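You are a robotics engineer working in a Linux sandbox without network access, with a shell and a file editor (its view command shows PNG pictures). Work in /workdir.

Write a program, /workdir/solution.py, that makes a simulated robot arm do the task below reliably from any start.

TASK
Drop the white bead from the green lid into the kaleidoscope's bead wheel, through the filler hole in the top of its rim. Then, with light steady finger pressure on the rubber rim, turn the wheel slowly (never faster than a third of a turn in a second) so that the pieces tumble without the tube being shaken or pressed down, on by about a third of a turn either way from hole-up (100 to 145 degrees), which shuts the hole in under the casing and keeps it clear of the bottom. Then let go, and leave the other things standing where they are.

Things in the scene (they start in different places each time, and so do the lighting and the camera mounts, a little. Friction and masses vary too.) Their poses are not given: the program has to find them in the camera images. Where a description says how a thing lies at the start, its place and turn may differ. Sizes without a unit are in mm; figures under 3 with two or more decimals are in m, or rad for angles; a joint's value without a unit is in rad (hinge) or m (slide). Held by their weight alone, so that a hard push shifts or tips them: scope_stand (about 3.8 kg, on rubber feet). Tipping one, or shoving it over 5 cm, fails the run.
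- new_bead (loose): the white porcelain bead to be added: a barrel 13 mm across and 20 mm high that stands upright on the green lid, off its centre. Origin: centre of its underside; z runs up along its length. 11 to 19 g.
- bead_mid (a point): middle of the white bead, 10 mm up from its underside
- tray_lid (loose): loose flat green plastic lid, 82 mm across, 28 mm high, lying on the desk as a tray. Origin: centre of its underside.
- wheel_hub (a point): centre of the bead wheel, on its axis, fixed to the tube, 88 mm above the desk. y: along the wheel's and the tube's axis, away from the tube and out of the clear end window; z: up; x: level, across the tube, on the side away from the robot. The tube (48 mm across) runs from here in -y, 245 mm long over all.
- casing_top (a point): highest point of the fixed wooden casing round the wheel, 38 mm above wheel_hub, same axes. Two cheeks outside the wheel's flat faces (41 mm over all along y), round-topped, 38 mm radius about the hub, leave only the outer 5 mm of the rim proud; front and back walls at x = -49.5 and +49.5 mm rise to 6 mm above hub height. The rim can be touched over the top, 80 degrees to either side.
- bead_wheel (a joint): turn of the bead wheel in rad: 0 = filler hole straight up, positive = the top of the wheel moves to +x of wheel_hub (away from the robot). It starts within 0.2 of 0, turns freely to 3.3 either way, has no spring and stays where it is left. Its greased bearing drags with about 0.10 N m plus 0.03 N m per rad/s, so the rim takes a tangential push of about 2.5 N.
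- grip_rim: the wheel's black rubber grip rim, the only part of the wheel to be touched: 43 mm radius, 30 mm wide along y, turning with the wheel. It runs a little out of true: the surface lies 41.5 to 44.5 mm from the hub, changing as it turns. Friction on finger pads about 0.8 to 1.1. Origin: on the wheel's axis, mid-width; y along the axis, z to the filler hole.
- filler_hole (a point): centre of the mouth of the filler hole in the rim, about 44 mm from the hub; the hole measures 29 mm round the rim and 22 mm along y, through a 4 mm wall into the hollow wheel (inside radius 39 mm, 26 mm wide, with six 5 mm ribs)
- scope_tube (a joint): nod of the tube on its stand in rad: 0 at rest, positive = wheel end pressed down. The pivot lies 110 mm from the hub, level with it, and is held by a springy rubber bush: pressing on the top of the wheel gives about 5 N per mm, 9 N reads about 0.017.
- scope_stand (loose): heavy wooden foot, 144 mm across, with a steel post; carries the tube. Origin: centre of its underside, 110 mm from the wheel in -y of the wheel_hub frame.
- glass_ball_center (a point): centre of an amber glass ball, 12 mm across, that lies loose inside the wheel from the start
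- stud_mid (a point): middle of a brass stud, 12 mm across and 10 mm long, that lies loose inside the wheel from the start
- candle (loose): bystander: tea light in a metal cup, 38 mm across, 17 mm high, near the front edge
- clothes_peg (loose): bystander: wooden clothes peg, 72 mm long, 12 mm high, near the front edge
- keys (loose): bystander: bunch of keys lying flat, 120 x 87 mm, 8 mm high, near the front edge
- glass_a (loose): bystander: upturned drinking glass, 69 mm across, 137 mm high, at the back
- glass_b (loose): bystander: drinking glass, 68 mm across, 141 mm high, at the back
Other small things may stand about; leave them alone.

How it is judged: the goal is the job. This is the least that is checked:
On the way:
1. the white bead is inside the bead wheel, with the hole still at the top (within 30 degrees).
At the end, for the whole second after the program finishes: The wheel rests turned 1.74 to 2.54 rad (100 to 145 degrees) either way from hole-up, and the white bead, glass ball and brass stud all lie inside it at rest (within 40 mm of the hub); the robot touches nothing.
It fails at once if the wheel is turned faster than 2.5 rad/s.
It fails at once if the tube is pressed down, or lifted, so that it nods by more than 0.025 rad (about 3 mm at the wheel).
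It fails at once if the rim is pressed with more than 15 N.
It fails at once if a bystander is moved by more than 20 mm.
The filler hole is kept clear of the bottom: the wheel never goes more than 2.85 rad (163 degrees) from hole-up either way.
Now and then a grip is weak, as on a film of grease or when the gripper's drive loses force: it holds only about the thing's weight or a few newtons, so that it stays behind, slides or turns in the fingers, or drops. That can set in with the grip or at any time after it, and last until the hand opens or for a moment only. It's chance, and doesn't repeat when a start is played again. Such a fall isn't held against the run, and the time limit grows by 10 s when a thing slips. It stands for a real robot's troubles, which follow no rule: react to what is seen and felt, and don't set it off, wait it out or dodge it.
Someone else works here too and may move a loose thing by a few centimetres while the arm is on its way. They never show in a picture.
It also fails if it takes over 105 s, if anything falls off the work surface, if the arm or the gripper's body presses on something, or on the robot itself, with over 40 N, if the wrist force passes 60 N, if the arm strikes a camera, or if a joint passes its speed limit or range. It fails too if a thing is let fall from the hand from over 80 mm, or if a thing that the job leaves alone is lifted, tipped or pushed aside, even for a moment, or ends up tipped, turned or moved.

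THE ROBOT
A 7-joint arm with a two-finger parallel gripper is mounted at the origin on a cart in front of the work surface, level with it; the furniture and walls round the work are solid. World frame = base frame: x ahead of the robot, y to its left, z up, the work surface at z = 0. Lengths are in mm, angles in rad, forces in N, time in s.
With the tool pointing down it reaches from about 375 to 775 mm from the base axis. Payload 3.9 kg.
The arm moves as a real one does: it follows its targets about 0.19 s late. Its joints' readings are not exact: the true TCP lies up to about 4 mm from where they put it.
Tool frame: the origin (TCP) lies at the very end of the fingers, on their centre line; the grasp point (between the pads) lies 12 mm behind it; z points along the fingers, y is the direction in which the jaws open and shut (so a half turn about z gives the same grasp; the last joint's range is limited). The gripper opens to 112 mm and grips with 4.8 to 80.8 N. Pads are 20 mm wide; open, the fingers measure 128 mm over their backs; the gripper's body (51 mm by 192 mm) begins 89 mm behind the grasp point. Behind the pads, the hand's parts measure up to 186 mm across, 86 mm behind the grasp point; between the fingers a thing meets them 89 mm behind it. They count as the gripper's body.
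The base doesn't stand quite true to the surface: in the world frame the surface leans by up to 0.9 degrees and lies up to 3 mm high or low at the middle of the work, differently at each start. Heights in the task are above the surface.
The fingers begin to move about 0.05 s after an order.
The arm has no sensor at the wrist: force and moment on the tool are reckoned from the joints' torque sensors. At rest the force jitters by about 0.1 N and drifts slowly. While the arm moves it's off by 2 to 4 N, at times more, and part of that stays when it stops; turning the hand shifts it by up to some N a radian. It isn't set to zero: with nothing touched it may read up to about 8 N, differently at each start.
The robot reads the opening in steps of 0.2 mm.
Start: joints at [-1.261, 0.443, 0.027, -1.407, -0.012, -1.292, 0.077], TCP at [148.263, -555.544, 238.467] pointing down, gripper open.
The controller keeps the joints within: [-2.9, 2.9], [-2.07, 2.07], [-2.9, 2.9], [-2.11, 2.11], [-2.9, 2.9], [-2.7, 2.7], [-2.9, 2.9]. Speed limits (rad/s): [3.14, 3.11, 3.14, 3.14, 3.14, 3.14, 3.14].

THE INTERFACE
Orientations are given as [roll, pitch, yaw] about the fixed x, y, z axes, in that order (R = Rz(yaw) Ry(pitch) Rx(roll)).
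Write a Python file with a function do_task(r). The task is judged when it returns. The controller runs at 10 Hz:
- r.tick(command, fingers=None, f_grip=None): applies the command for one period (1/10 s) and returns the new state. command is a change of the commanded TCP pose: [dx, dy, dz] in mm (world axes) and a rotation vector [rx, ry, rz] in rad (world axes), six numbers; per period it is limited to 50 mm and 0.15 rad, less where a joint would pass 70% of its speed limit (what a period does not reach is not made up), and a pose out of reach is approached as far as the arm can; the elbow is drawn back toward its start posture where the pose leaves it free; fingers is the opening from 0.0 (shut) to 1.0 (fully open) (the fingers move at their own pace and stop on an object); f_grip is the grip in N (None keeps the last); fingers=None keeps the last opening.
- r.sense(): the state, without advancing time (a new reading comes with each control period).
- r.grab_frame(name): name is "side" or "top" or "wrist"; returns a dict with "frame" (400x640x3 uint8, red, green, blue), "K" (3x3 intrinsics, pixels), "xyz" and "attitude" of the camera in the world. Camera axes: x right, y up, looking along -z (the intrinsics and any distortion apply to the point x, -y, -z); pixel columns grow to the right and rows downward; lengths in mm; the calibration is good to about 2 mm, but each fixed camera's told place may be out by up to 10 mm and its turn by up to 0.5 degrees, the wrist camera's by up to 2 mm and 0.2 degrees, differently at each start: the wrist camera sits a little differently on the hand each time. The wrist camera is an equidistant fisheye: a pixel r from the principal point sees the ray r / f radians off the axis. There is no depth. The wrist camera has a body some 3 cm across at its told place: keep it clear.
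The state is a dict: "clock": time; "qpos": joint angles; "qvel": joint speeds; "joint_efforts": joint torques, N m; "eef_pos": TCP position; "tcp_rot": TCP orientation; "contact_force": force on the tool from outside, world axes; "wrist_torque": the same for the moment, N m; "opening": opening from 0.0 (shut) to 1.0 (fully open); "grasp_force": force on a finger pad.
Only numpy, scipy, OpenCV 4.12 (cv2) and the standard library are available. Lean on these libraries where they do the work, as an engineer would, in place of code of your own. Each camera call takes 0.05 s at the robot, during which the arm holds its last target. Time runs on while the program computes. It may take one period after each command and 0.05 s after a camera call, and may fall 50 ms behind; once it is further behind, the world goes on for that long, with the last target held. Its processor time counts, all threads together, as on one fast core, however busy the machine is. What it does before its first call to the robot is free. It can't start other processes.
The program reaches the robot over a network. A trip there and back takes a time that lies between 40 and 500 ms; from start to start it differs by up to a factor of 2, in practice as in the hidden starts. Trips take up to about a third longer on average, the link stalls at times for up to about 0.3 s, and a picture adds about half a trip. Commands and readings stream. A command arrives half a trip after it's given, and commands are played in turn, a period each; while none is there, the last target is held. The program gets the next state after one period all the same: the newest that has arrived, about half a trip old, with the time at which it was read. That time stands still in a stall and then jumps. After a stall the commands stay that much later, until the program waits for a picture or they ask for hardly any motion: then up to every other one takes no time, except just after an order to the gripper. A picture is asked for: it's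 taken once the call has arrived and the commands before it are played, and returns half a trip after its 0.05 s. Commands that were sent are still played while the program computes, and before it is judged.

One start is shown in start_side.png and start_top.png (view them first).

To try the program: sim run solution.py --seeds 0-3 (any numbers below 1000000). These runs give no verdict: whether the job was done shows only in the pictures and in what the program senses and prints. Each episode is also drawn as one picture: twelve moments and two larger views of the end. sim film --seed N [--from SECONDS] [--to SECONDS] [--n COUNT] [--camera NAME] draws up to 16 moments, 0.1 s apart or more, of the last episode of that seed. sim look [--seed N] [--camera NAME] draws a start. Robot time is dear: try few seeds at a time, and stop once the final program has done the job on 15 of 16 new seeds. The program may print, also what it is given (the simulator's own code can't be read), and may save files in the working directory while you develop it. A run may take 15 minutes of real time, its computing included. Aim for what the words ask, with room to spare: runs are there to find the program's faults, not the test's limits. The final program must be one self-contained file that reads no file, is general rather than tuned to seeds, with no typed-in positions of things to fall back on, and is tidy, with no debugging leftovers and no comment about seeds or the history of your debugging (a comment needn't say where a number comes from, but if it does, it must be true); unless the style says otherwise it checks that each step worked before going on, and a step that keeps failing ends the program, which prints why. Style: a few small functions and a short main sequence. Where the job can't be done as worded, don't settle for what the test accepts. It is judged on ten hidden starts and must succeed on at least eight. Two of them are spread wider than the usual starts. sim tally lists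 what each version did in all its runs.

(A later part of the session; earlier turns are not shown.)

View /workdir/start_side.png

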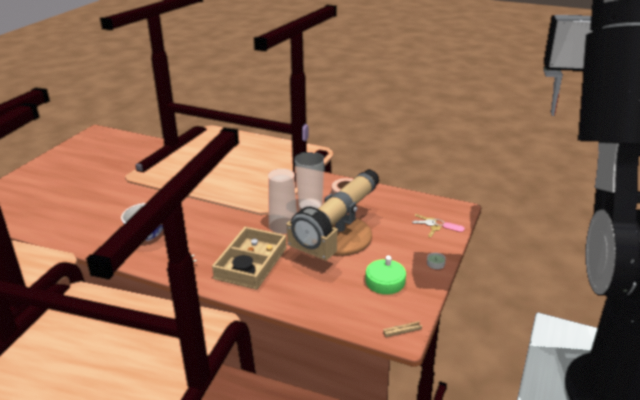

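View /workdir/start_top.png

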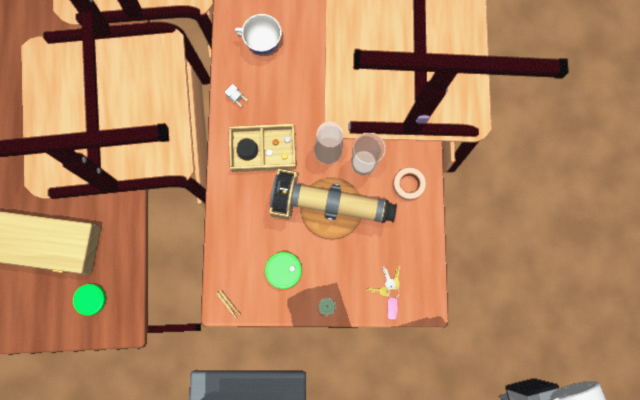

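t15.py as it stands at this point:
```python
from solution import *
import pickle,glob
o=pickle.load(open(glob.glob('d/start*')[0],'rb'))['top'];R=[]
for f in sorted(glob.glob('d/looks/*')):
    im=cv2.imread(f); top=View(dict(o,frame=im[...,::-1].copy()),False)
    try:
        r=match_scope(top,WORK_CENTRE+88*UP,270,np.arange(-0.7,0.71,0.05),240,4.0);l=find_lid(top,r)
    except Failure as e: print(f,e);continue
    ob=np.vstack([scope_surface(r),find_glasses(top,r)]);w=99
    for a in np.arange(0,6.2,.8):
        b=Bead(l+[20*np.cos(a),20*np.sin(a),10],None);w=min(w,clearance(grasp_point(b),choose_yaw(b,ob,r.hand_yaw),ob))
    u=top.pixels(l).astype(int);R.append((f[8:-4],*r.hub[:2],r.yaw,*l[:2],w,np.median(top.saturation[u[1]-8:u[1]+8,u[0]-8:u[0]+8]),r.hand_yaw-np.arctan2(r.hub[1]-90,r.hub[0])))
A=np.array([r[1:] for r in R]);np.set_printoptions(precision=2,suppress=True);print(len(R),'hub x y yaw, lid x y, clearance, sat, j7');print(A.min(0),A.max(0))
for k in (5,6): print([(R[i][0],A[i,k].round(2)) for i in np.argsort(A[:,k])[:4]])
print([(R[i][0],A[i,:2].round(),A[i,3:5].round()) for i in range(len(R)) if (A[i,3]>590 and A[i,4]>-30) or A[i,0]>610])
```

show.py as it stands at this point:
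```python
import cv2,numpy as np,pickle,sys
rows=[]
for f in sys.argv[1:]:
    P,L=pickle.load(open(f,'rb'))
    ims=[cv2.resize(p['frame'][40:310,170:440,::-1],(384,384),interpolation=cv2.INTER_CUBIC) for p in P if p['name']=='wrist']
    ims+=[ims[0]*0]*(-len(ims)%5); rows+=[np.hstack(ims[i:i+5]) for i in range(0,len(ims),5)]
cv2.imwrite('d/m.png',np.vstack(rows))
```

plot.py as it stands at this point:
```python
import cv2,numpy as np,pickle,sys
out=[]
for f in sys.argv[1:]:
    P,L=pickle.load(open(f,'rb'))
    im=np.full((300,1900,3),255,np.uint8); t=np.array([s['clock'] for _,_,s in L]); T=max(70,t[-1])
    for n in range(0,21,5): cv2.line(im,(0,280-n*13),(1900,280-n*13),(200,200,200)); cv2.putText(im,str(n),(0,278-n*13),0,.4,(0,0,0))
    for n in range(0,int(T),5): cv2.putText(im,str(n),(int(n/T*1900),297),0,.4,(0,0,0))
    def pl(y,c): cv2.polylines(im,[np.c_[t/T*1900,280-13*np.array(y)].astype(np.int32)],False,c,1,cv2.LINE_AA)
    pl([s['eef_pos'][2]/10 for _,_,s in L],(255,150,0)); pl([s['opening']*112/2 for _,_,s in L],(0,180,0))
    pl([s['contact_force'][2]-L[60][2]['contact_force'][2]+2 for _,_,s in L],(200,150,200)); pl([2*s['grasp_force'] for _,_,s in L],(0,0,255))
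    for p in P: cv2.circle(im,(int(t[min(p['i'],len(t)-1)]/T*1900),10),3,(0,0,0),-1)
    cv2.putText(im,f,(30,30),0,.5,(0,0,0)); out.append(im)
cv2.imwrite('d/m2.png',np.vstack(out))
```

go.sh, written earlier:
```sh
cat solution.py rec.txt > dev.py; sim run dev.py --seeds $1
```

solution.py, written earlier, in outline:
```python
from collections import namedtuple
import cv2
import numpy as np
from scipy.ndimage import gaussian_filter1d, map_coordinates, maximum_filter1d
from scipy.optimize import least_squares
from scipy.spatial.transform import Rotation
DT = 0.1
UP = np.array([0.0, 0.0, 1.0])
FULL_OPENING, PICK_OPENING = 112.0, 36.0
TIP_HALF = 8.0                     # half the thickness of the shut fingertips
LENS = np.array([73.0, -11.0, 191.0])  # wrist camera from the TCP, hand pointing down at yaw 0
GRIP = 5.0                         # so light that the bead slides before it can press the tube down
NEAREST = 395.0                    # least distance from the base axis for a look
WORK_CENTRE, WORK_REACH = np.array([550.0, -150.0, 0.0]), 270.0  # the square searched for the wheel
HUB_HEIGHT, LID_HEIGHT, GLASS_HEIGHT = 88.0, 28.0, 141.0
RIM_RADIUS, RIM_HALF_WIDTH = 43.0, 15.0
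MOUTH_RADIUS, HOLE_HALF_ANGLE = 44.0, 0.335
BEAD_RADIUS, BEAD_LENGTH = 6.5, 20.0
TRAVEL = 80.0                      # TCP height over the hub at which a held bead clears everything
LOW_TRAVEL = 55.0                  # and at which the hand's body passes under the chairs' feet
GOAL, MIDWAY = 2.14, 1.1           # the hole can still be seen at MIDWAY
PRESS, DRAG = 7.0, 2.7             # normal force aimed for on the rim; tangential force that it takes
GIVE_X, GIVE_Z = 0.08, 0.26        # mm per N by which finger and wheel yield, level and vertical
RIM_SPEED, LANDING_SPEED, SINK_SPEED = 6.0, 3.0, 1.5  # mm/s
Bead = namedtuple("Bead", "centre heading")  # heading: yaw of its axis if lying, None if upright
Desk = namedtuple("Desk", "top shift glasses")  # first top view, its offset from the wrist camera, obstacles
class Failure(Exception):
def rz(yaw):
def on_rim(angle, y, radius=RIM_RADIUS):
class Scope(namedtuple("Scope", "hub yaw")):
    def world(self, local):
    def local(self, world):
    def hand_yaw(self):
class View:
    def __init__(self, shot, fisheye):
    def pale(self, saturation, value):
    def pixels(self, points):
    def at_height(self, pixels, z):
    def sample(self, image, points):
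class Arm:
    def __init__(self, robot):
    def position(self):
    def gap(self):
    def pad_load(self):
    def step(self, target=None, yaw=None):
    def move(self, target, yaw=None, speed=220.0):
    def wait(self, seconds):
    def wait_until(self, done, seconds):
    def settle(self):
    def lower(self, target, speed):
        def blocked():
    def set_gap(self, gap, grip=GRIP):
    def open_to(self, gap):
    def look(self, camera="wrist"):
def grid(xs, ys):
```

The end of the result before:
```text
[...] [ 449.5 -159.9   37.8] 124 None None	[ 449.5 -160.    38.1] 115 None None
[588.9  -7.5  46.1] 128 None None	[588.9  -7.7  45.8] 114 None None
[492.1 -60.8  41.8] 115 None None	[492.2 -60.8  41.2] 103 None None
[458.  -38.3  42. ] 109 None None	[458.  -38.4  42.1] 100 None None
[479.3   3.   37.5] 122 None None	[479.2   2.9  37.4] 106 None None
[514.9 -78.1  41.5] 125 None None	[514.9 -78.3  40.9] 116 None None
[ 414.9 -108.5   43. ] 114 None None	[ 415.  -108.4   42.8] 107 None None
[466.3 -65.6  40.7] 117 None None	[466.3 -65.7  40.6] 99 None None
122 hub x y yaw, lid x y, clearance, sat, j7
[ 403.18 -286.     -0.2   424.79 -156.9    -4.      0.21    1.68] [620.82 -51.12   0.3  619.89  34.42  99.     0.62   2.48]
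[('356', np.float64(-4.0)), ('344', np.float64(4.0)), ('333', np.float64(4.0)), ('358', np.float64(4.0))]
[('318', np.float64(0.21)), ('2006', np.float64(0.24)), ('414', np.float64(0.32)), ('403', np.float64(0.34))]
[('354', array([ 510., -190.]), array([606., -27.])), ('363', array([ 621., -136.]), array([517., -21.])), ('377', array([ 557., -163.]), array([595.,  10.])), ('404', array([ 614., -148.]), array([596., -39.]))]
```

```bash
cd /workdir; echo "print([(R[i][0],A[i,:2].round()) for i in np.argsort(np.hypot(A[:,0],A[:,1]))[:4]])" >> t15.py; python3 t15.py | tail -1; mv d/r_* d/old; sh go.sh 2006,318,356,377 | grep -v drawn; python3 show.py d/r_*
```

View /workdir/d/m.png

```text
[('338', array([422., -82.])), ('408', array([ 403., -177.])), ('357', array([ 410., -166.])), ('329', array([ 414., -181.]))]
seed 2006: ran (65.23 s, 0.39 s of it while the program computed)
  peaks (forces smoothed over 0.04 s; joint_speed as a share of its limit): {'wrist_N': 7.17, 'joint_speed': 0.22}
  printed:
    d/r_223213684.pkl
    The wheel stands at about 65 degrees.
    Done: the bead is in the wheel and the hole is under the casing.
seed 318: ran (64.78 s, 0.38 s of it while the program computed)
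  peaks (forces smoothed over 0.04 s; joint_speed as a share of its limit): {'wrist_N': 6.89, 'joint_speed': 0.28}
  printed:
    d/r_223214581.pkl
    The wheel stands at about 67 degrees.
    Done: the bead is in the wheel and the hole is under the casing.
seed 356: ran (84.95 s, 0.28 s of it while the program computed)
  peaks (forces smoothed over 0.04 s; joint_speed as a share of its limit): {'wrist_N': 8.96, 'joint_speed': 0.37}
  printed:
    d/r_223214385.pkl
    The bead is not yet seen in the wheel; looking for it.
    The bead is not yet seen in the wheel; looking for it.
    The wheel stands at about 66 degrees.
    Done: the bead is in the wheel and the hole is under the casing.
seed 377: ran (63.8 s, 0.43 s of it while the program computed)
  peaks (forces smoothed over 0.04 s; joint_speed as a share of its limit): {'wrist_N': 8.13, 'joint_speed': 0.27}
  printed:
    d/r_223213424.pkl
    The wheel stands at about 66 degrees.
    Done: the bead is in the wheel and the hole is under the casing.
4 run
```

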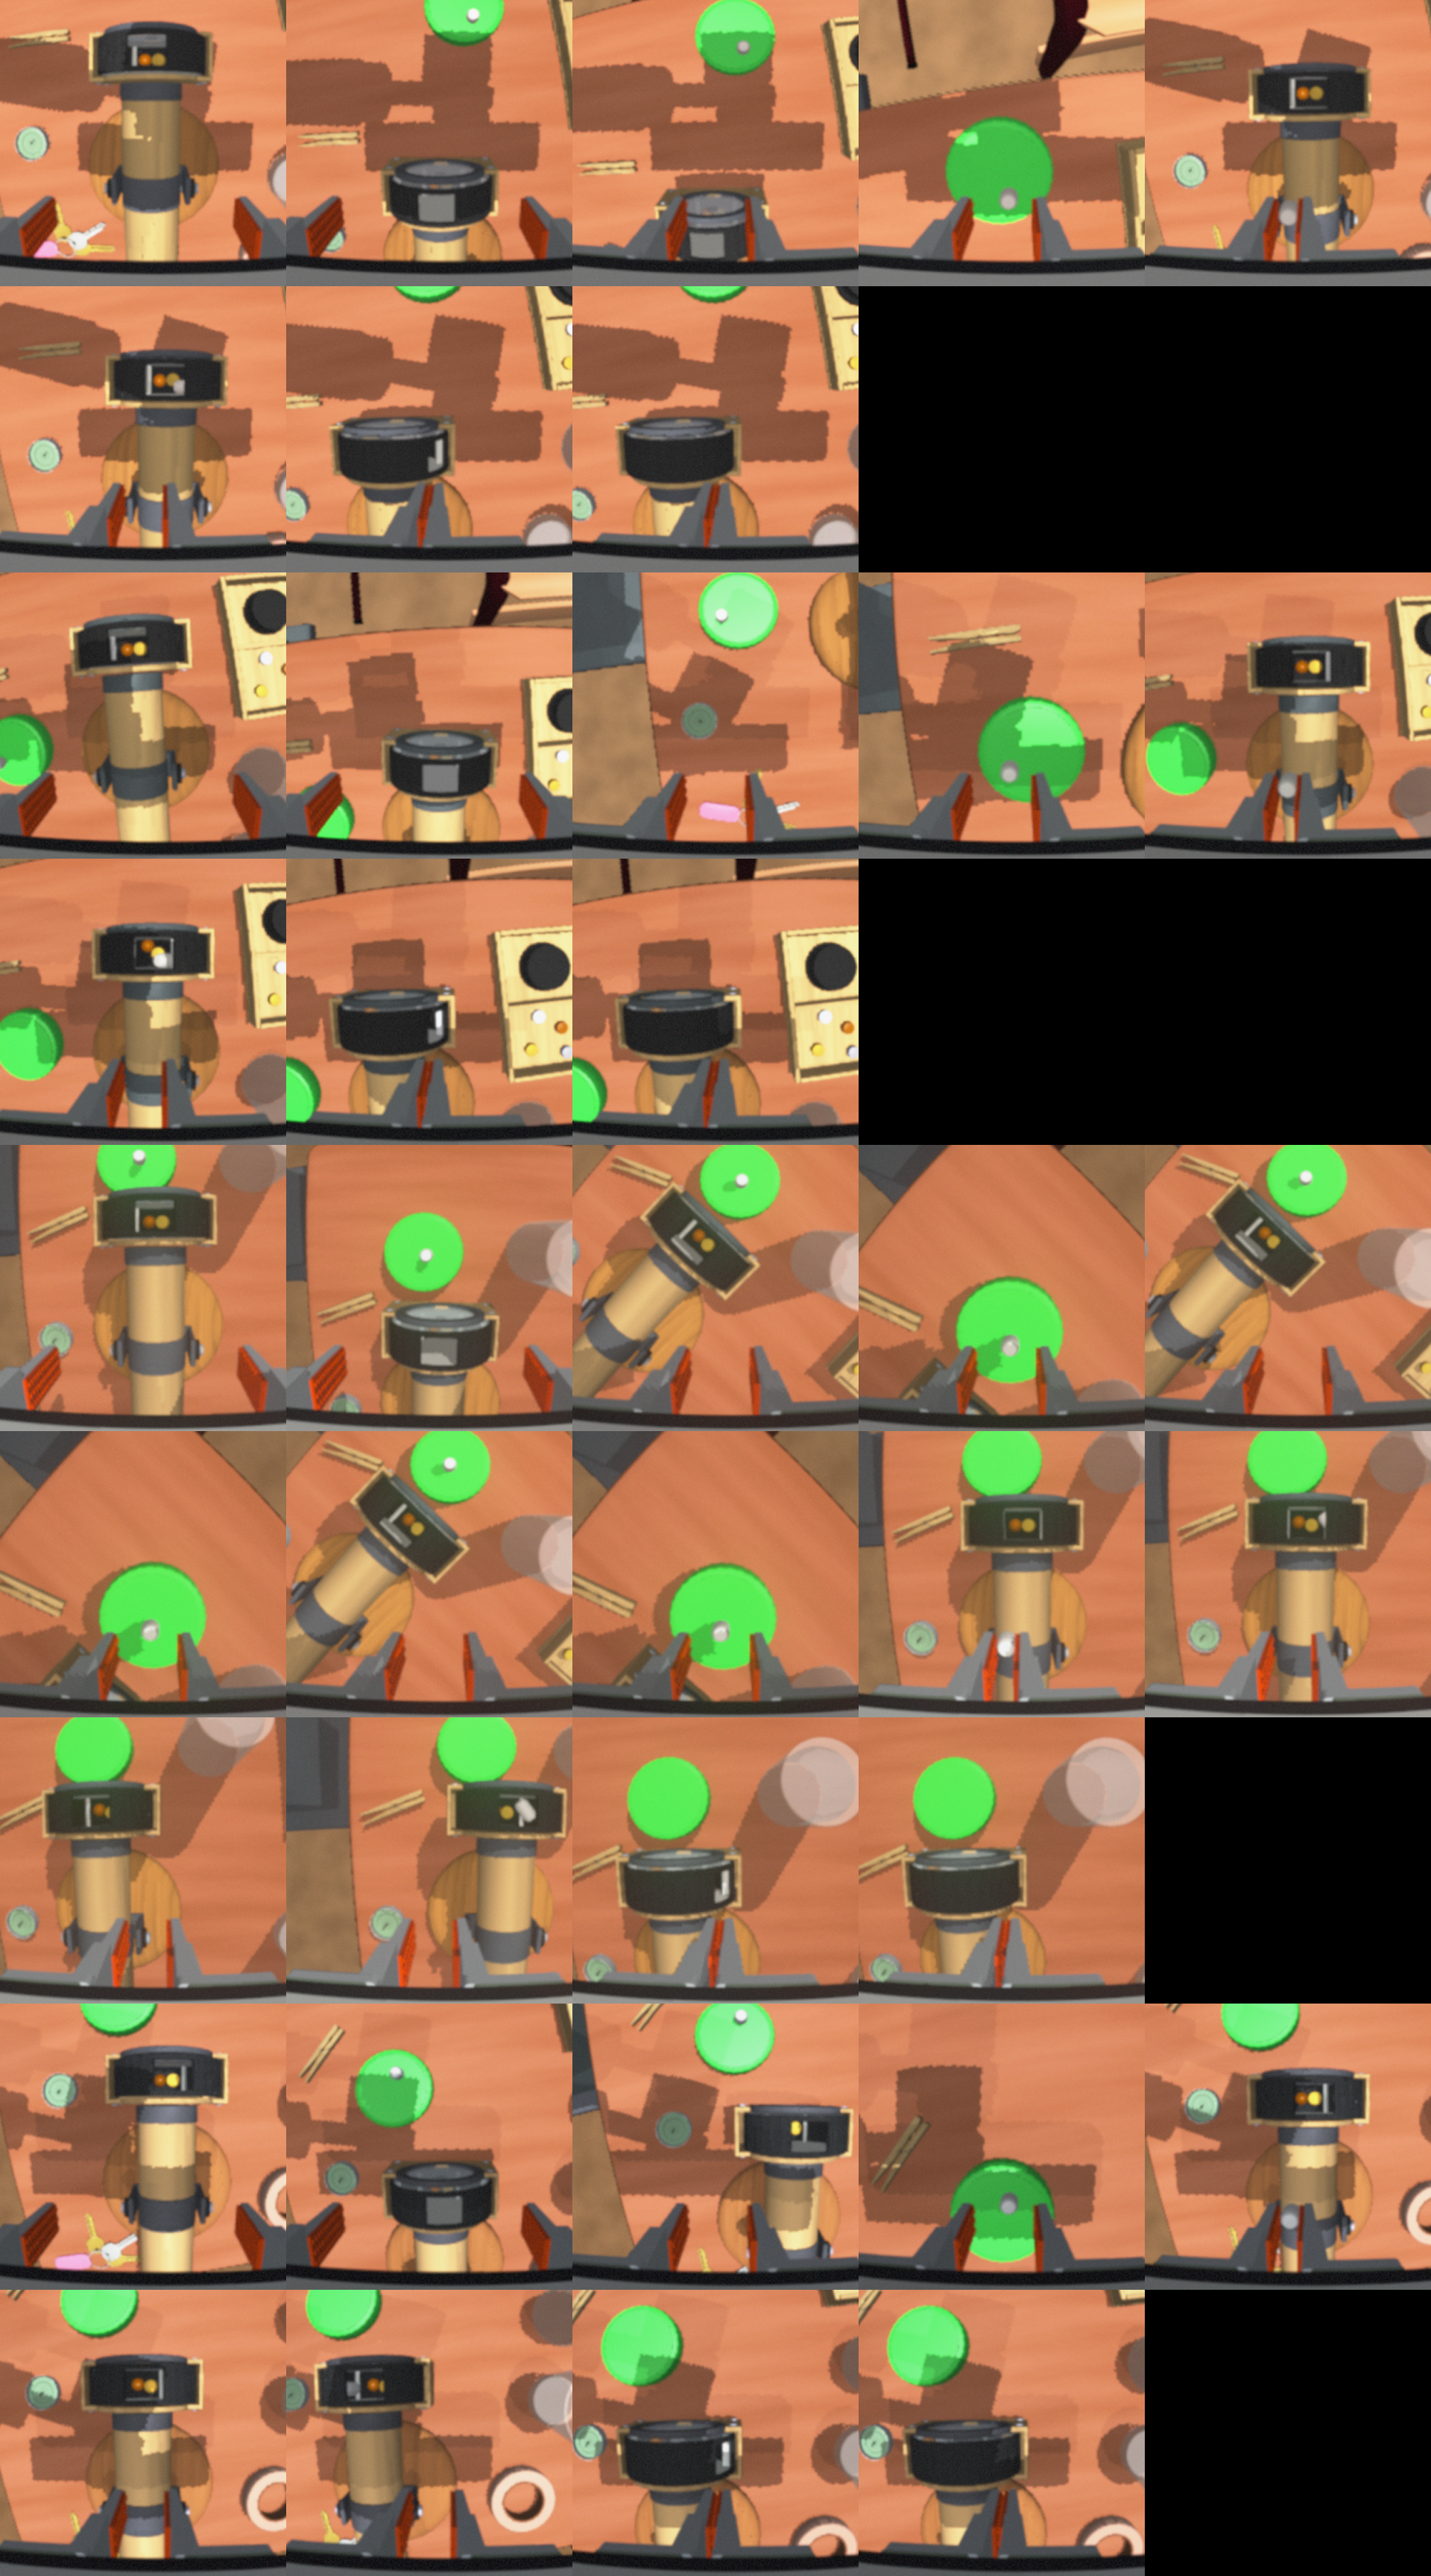

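```bash
cd /workdir; sh go.sh 338 | grep -v drawn; python3 plot.py d/r_223214385.pkl $(ls -t d/r_* | head -1); cat > t16.py <<'E'
from solution import *
import pickle,glob,os
P,L=pickle.load(open('d/r_223214385.pkl','rb'));V=[View(p,p['name']=='wrist') for p in P]
r=match_scope(V[0],WORK_CENTRE+88*UP,270,np.arange(-0.7,0.71,0.05),240,4.0);s=fit_scope(V[1:3],match_nearby(V[1],r));print(s)
g=find_glasses(V[0],r)+s.hub-r.hub;n=find_lid(V[0],r)+10*UP
for i in (3,5,7):
    b=spot_bead(V[i],n);c=V[i].at_height(b.mean(0),n[2]);S=[(V[i],b),(V[i+1],spot_bead(V[i+1],c))];p=triangulate(S,c);yaw=L[P[i+1]['i']][2]['tcp_rot'][2]
    print(p,posture(S,p).heading,yaw,clearance(p+UP,yaw,g),clearance(p+UP,yaw,scope_surface(s)))
P,L=pickle.load(open(max(glob.glob('d/r_*'),key=os.path.getmtime),'rb'));print(min(s['qpos'][3] for _,_,s in L),min(np.hypot(*s['eef_pos'][:2]) for _,_,s in L),L[-1][2]['eef_pos']-L[0][2]['eef_pos']-L[-1][0])
E
python3 t16.py
```

View /workdir/d/m2.png

```text
seed 338: ran (67.09 s, 0.23 s of it while the program computed)
  peaks (forces smoothed over 0.04 s; joint_speed as a share of its limit): {'wrist_N': 9.05, 'joint_speed': 0.35}
  printed:
    d/r_223588944.pkl
    The wheel stands at about 64 degrees.
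    Done: the bead is in the wheel and the hole is under the casing.
1 run
Scope(hub=array([ 481.86636848, -143.31764832,   88.75      ]), yaw=np.float64(0.006666666666667369))
[466.78711105 -76.40803236  41.38074127] None 2.362728870608985 16.132833752695845 5.490445479834467
[464.93747957 -77.46502999  41.65062477] None 2.362931952327107 16.7185338954762 5.774270196365089
[464.94363553 -77.21077837  41.63033135] None 2.3645405948880143 16.98587075396697 5.9820962079266256
-2.0582608034993455 386.27541256812776 [ 0.52070889 -0.53079727  0.5106768 ]
```

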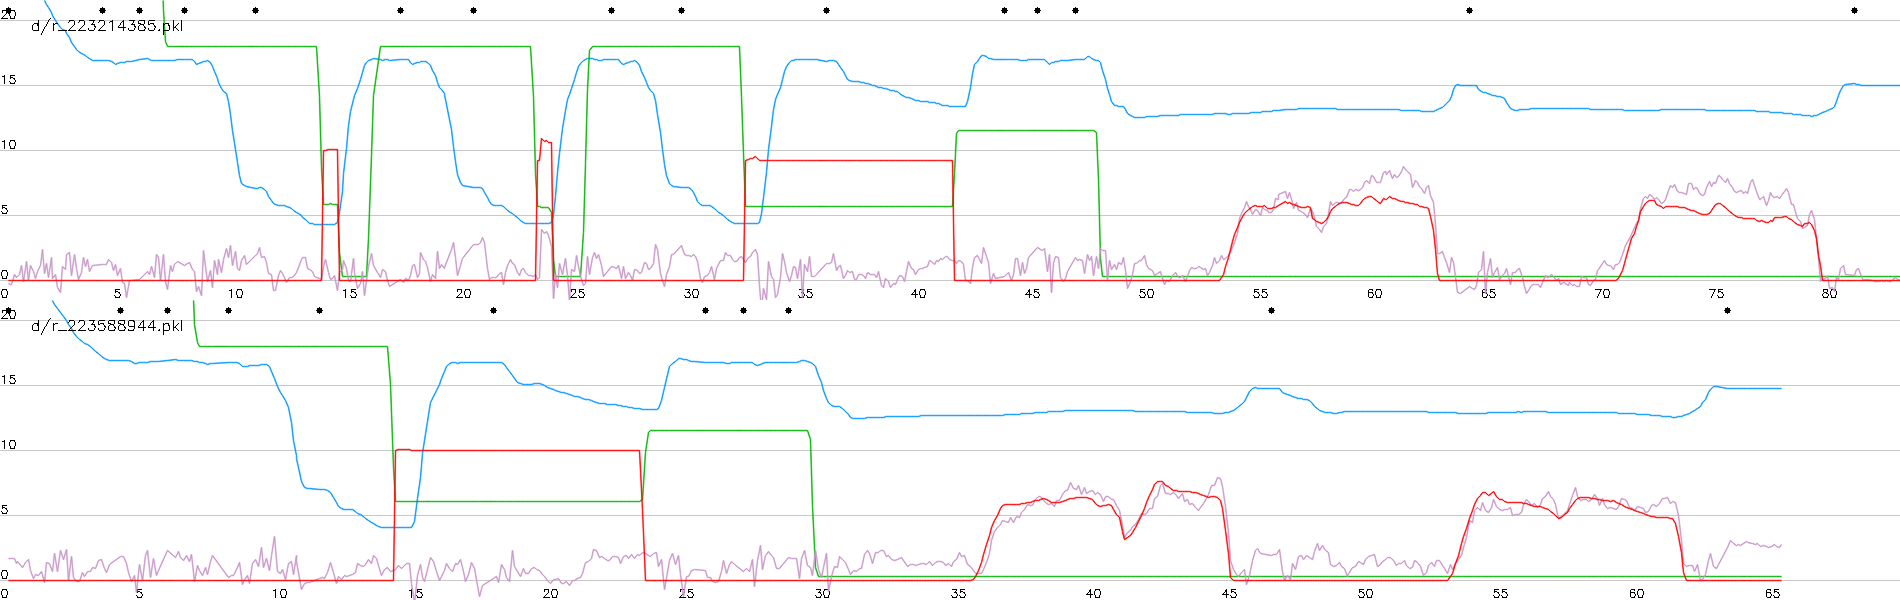

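```bash
cd /workdir; sim run solution.py --seeds 3001-3008 | grep -v drawn
```

```text
seed 3001: ran (62.27 s, 0.34 s of it while the program computed)
  peaks (forces smoothed over 0.04 s; joint_speed as a share of its limit): {'wrist_N': 7.3, 'joint_speed': 0.26}
  printed:
    The wheel stands at about 66 degrees.
    Done: the bead is in the wheel and the hole is under the casing.
seed 3002: ran (63.89 s, 0.33 s of it while the program computed)
  peaks (forces smoothed over 0.04 s; joint_speed as a share of its limit): {'wrist_N': 7.25, 'joint_speed': 0.26}
  printed:
    The wheel stands at about 64 degrees.
    Done: the bead is in the wheel and the hole is under the casing.
seed 3003: ran (64.46 s, 0.37 s of it while the program computed)
  peaks (forces smoothed over 0.04 s; joint_speed as a share of its limit): {'wrist_N': 8.28, 'joint_speed': 0.28}
  printed:
    The wheel stands at about 67 degrees.
    Done: the bead is in the wheel and the hole is under the casing.
seed 3004: ran (67.62 s, 0.28 s of it while the program computed)
  peaks (forces smoothed over 0.04 s; joint_speed as a share of its limit): {'wrist_N': 8.13, 'joint_speed': 0.28}
  printed:
    The wheel stands at about 64 degrees.
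    Done: the bead is in the wheel and the hole is under the casing.
seed 3005: ran (65.07 s, 0.33 s of it while the program computed)
  peaks (forces smoothed over 0.04 s; joint_speed as a share of its limit): {'wrist_N': 7.31, 'joint_speed': 0.27}
  printed:
    The wheel stands at about 64 degrees.
    Done: the bead is in the wheel and the hole is under the casing.
seed 3006: ran (64.88 s, 0.32 s of it while the program computed)
  peaks (forces smoothed over 0.04 s; joint_speed as a share of its limit): {'wrist_N': 7.34, 'joint_speed': 0.38}
  printed:
    The wheel stands at about 64 degrees.
    Done: the bead is in the wheel and the hole is under the casing.
seed 3007: ran (62.22 s, 0.19 s of it while the program computed)
  peaks (forces smoothed over 0.04 s; joint_speed as a share of its limit): {'wrist_N': 7.24, 'joint_speed': 0.25}
  printed:
    The wheel stands at about 67 degrees.
    Done: the bead is in the wheel and the hole is under the casing.
seed 3008: ran (69.03 s, 0.33 s of it while the program computed)
  peaks (forces smoothed over 0.04 s; joint_speed as a share of its limit): {'wrist_N': 7.01, 'joint_speed': 0.25}
  printed:
    The wheel stands at about 64 degrees.
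    Done: the bead is in the wheel and the hole is under the casing.
8 run
```

```bash
cd /workdir; sim run solution.py --seeds 3009-3016 | grep -v drawn; python3 -c "
import cv2,numpy as np,glob
o=[]
for s in range(3001,3017):
    im=cv2.imread(glob.glob('pics/film_*_%d.png'%s)[0]); o.append(np.vstack([cv2.resize(im[40:200,70:260],(240,200)),]).copy()); o[-1]=np.hstack([o[-1],cv2.resize(im[490:650,970:1160],(240,200))]); o[-1]=np.vstack([o[-1],im[740:960,60:540]])
cv2.imwrite('d/m.png',np.vstack([np.hstack(o[i*4:i*4+4]) for i in range(4)]))"; sim tally | tail -15
```

View /workdir/d/m.png

```text
seed 3009: ran (63.08 s, 0.2 s of it while the program computed)
  peaks (forces smoothed over 0.04 s; joint_speed as a share of its limit): {'wrist_N': 7.09, 'joint_speed': 0.22}
  printed:
    The wheel stands at about 66 degrees.
    Done: the bead is in the wheel and the hole is under the casing.
seed 3010: ran (64.03 s, 0.32 s of it while the program computed)
  peaks (forces smoothed over 0.04 s; joint_speed as a share of its limit): {'wrist_N': 7.36, 'joint_speed': 0.27}
  printed:
    The wheel stands at about 64 degrees.
    Done: the bead is in the wheel and the hole is under the casing.
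seed 3011: ran (64.49 s, 0.21 s of it while the program computed)
  peaks (forces smoothed over 0.04 s; joint_speed as a share of its limit): {'wrist_N': 7.7, 'joint_speed': 0.3}
  printed:
    The wheel stands at about 61 degrees.
    Done: the bead is in the wheel and the hole is under the casing.
seed 3012: ran (65.84 s, 0.32 s of it while the program computed)
  peaks (forces smoothed over 0.04 s; joint_speed as a share of its limit): {'wrist_N': 7.42, 'joint_speed': 0.25}
  printed:
    The wheel stands at about 63 degrees.
    Done: the bead is in the wheel and the hole is under the casing.
seed 3013: ran (62.68 s, 0.42 s of it while the program computed)
  peaks (forces smoothed over 0.04 s; joint_speed as a share of its limit): {'wrist_N': 8.05, 'joint_speed': 0.26}
  printed:
    The wheel stands at about 67 degrees.
    Done: the bead is in the wheel and the hole is under the casing.
seed 3014: ran (65.69 s, 0.28 s of it while the program computed)
  peaks (forces smoothed over 0.04 s; joint_speed as a share of its limit): {'wrist_N': 8.25, 'joint_speed': 0.3}
  printed:
    The wheel stands at about 64 degrees.
    Done: the bead is in the wheel and the hole is under the casing.
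seed 3015: ran (64.34 s, 0.39 s of it while the program computed)
  peaks (forces smoothed over 0.04 s; joint_speed as a share of its limit): {'wrist_N': 7.0, 'joint_speed': 0.27}
  printed:
    The wheel stands at about 64 degrees.
    Done: the bead is in the wheel and the hole is under the casing.
seed 3016: ran (63.07 s, 0.28 s of it while the program computed)
  peaks (forces smoothed over 0.04 s; joint_speed as a share of its limit): {'wrist_N': 7.17, 'joint_speed': 0.35}
  printed:
    The wheel stands at about 66 degrees.
    Done: the bead is in the wheel and the hole is under the casing.
8 run
versions 1-4: 4 runs
version 5, dev.py: 2 runs, on seeds 0-1; peak wrist force 18 N, highest fall 38 mm, largest shift of a thing to be left alone 0 mm
version 6, dev.py: 4 runs, on seeds 1-4; peak wrist force 12 N, highest fall 45 mm, largest shift of a thing to be left alone 0 mm
version 7, dev.py: 4 runs, on seeds 4-7; peak wrist force 9 N, highest fall 43 mm, largest shift of a thing to be left alone 0 mm
version 8, dev.py: 6 runs, on seeds 17,23,26,38,44,47; peak wrist force 8 N, highest fall 45 mm, largest shift of a thing to be left alone 0 mm
version 9, dev.py: 2 runs, on seeds 2,17; peak wrist force 8 N, highest fall 45 mm, largest shift of a thing to be left alone 0 mm
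version 10, dev.py: 2 runs, on seeds 3,5; peak wrist force 8 N, highest fall 76 mm, largest shift of a thing to be left alone 0 mm
version 11, dev.py: 2 runs, on seeds 8-9; peak wrist force 8 N, highest fall 45 mm, largest shift of a thing to be left alone 0 mm
version 12, solution.py: 8 runs, on seeds 1001-1008; peak wrist force 8 N, highest fall 43 mm, largest shift of a thing to be left alone 0 mm
version 13, dev.py: 1 runs, on seeds 1001; peak wrist force 7 N, highest fall 39 mm, largest shift of a thing to be left alone 0 mm
version 14, solution.py: 8 runs, on seeds 2001-2008; peak wrist force 8 N, highest fall 46 mm, largest shift of a thing to be left alone 0 mm
version 15, dev.py: 5 runs, on seeds 318,338,356,377,2006; peak wrist force 9 N, highest fall 46 mm, largest shift of a thing to be left alone 0 mm
version 16, solution.py as it stands: 16 runs, on seeds 3001-3016; peak wrist force 8 N, highest fall 44 mm, largest shift of a thing to be left alone 0 mm
```

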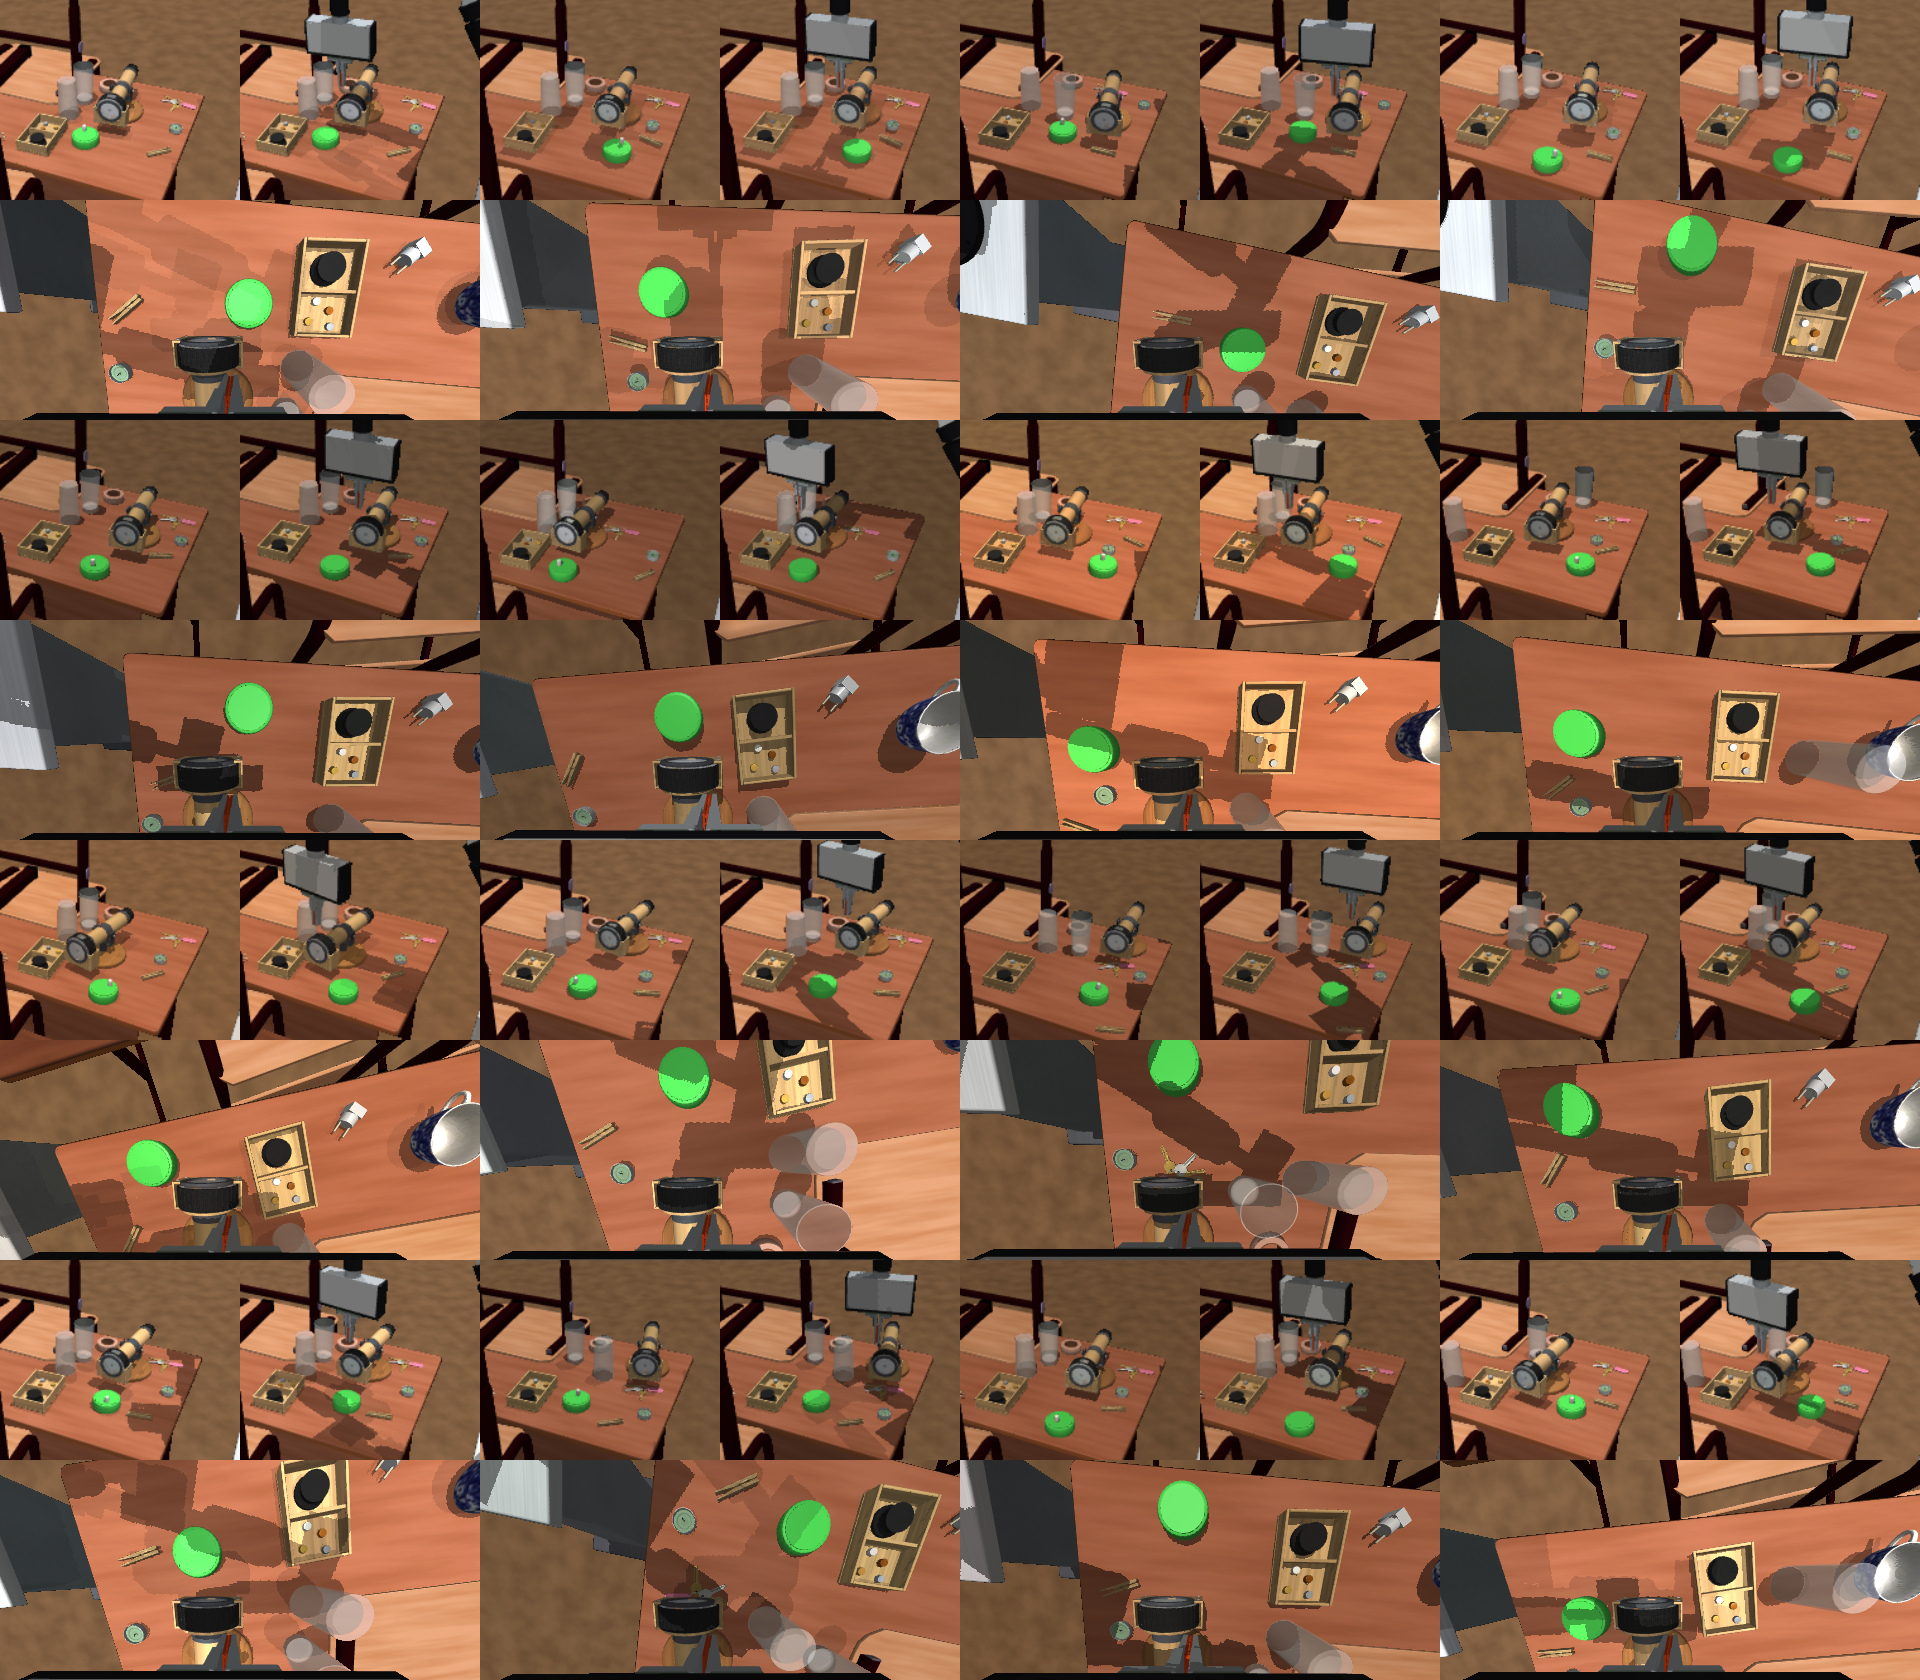

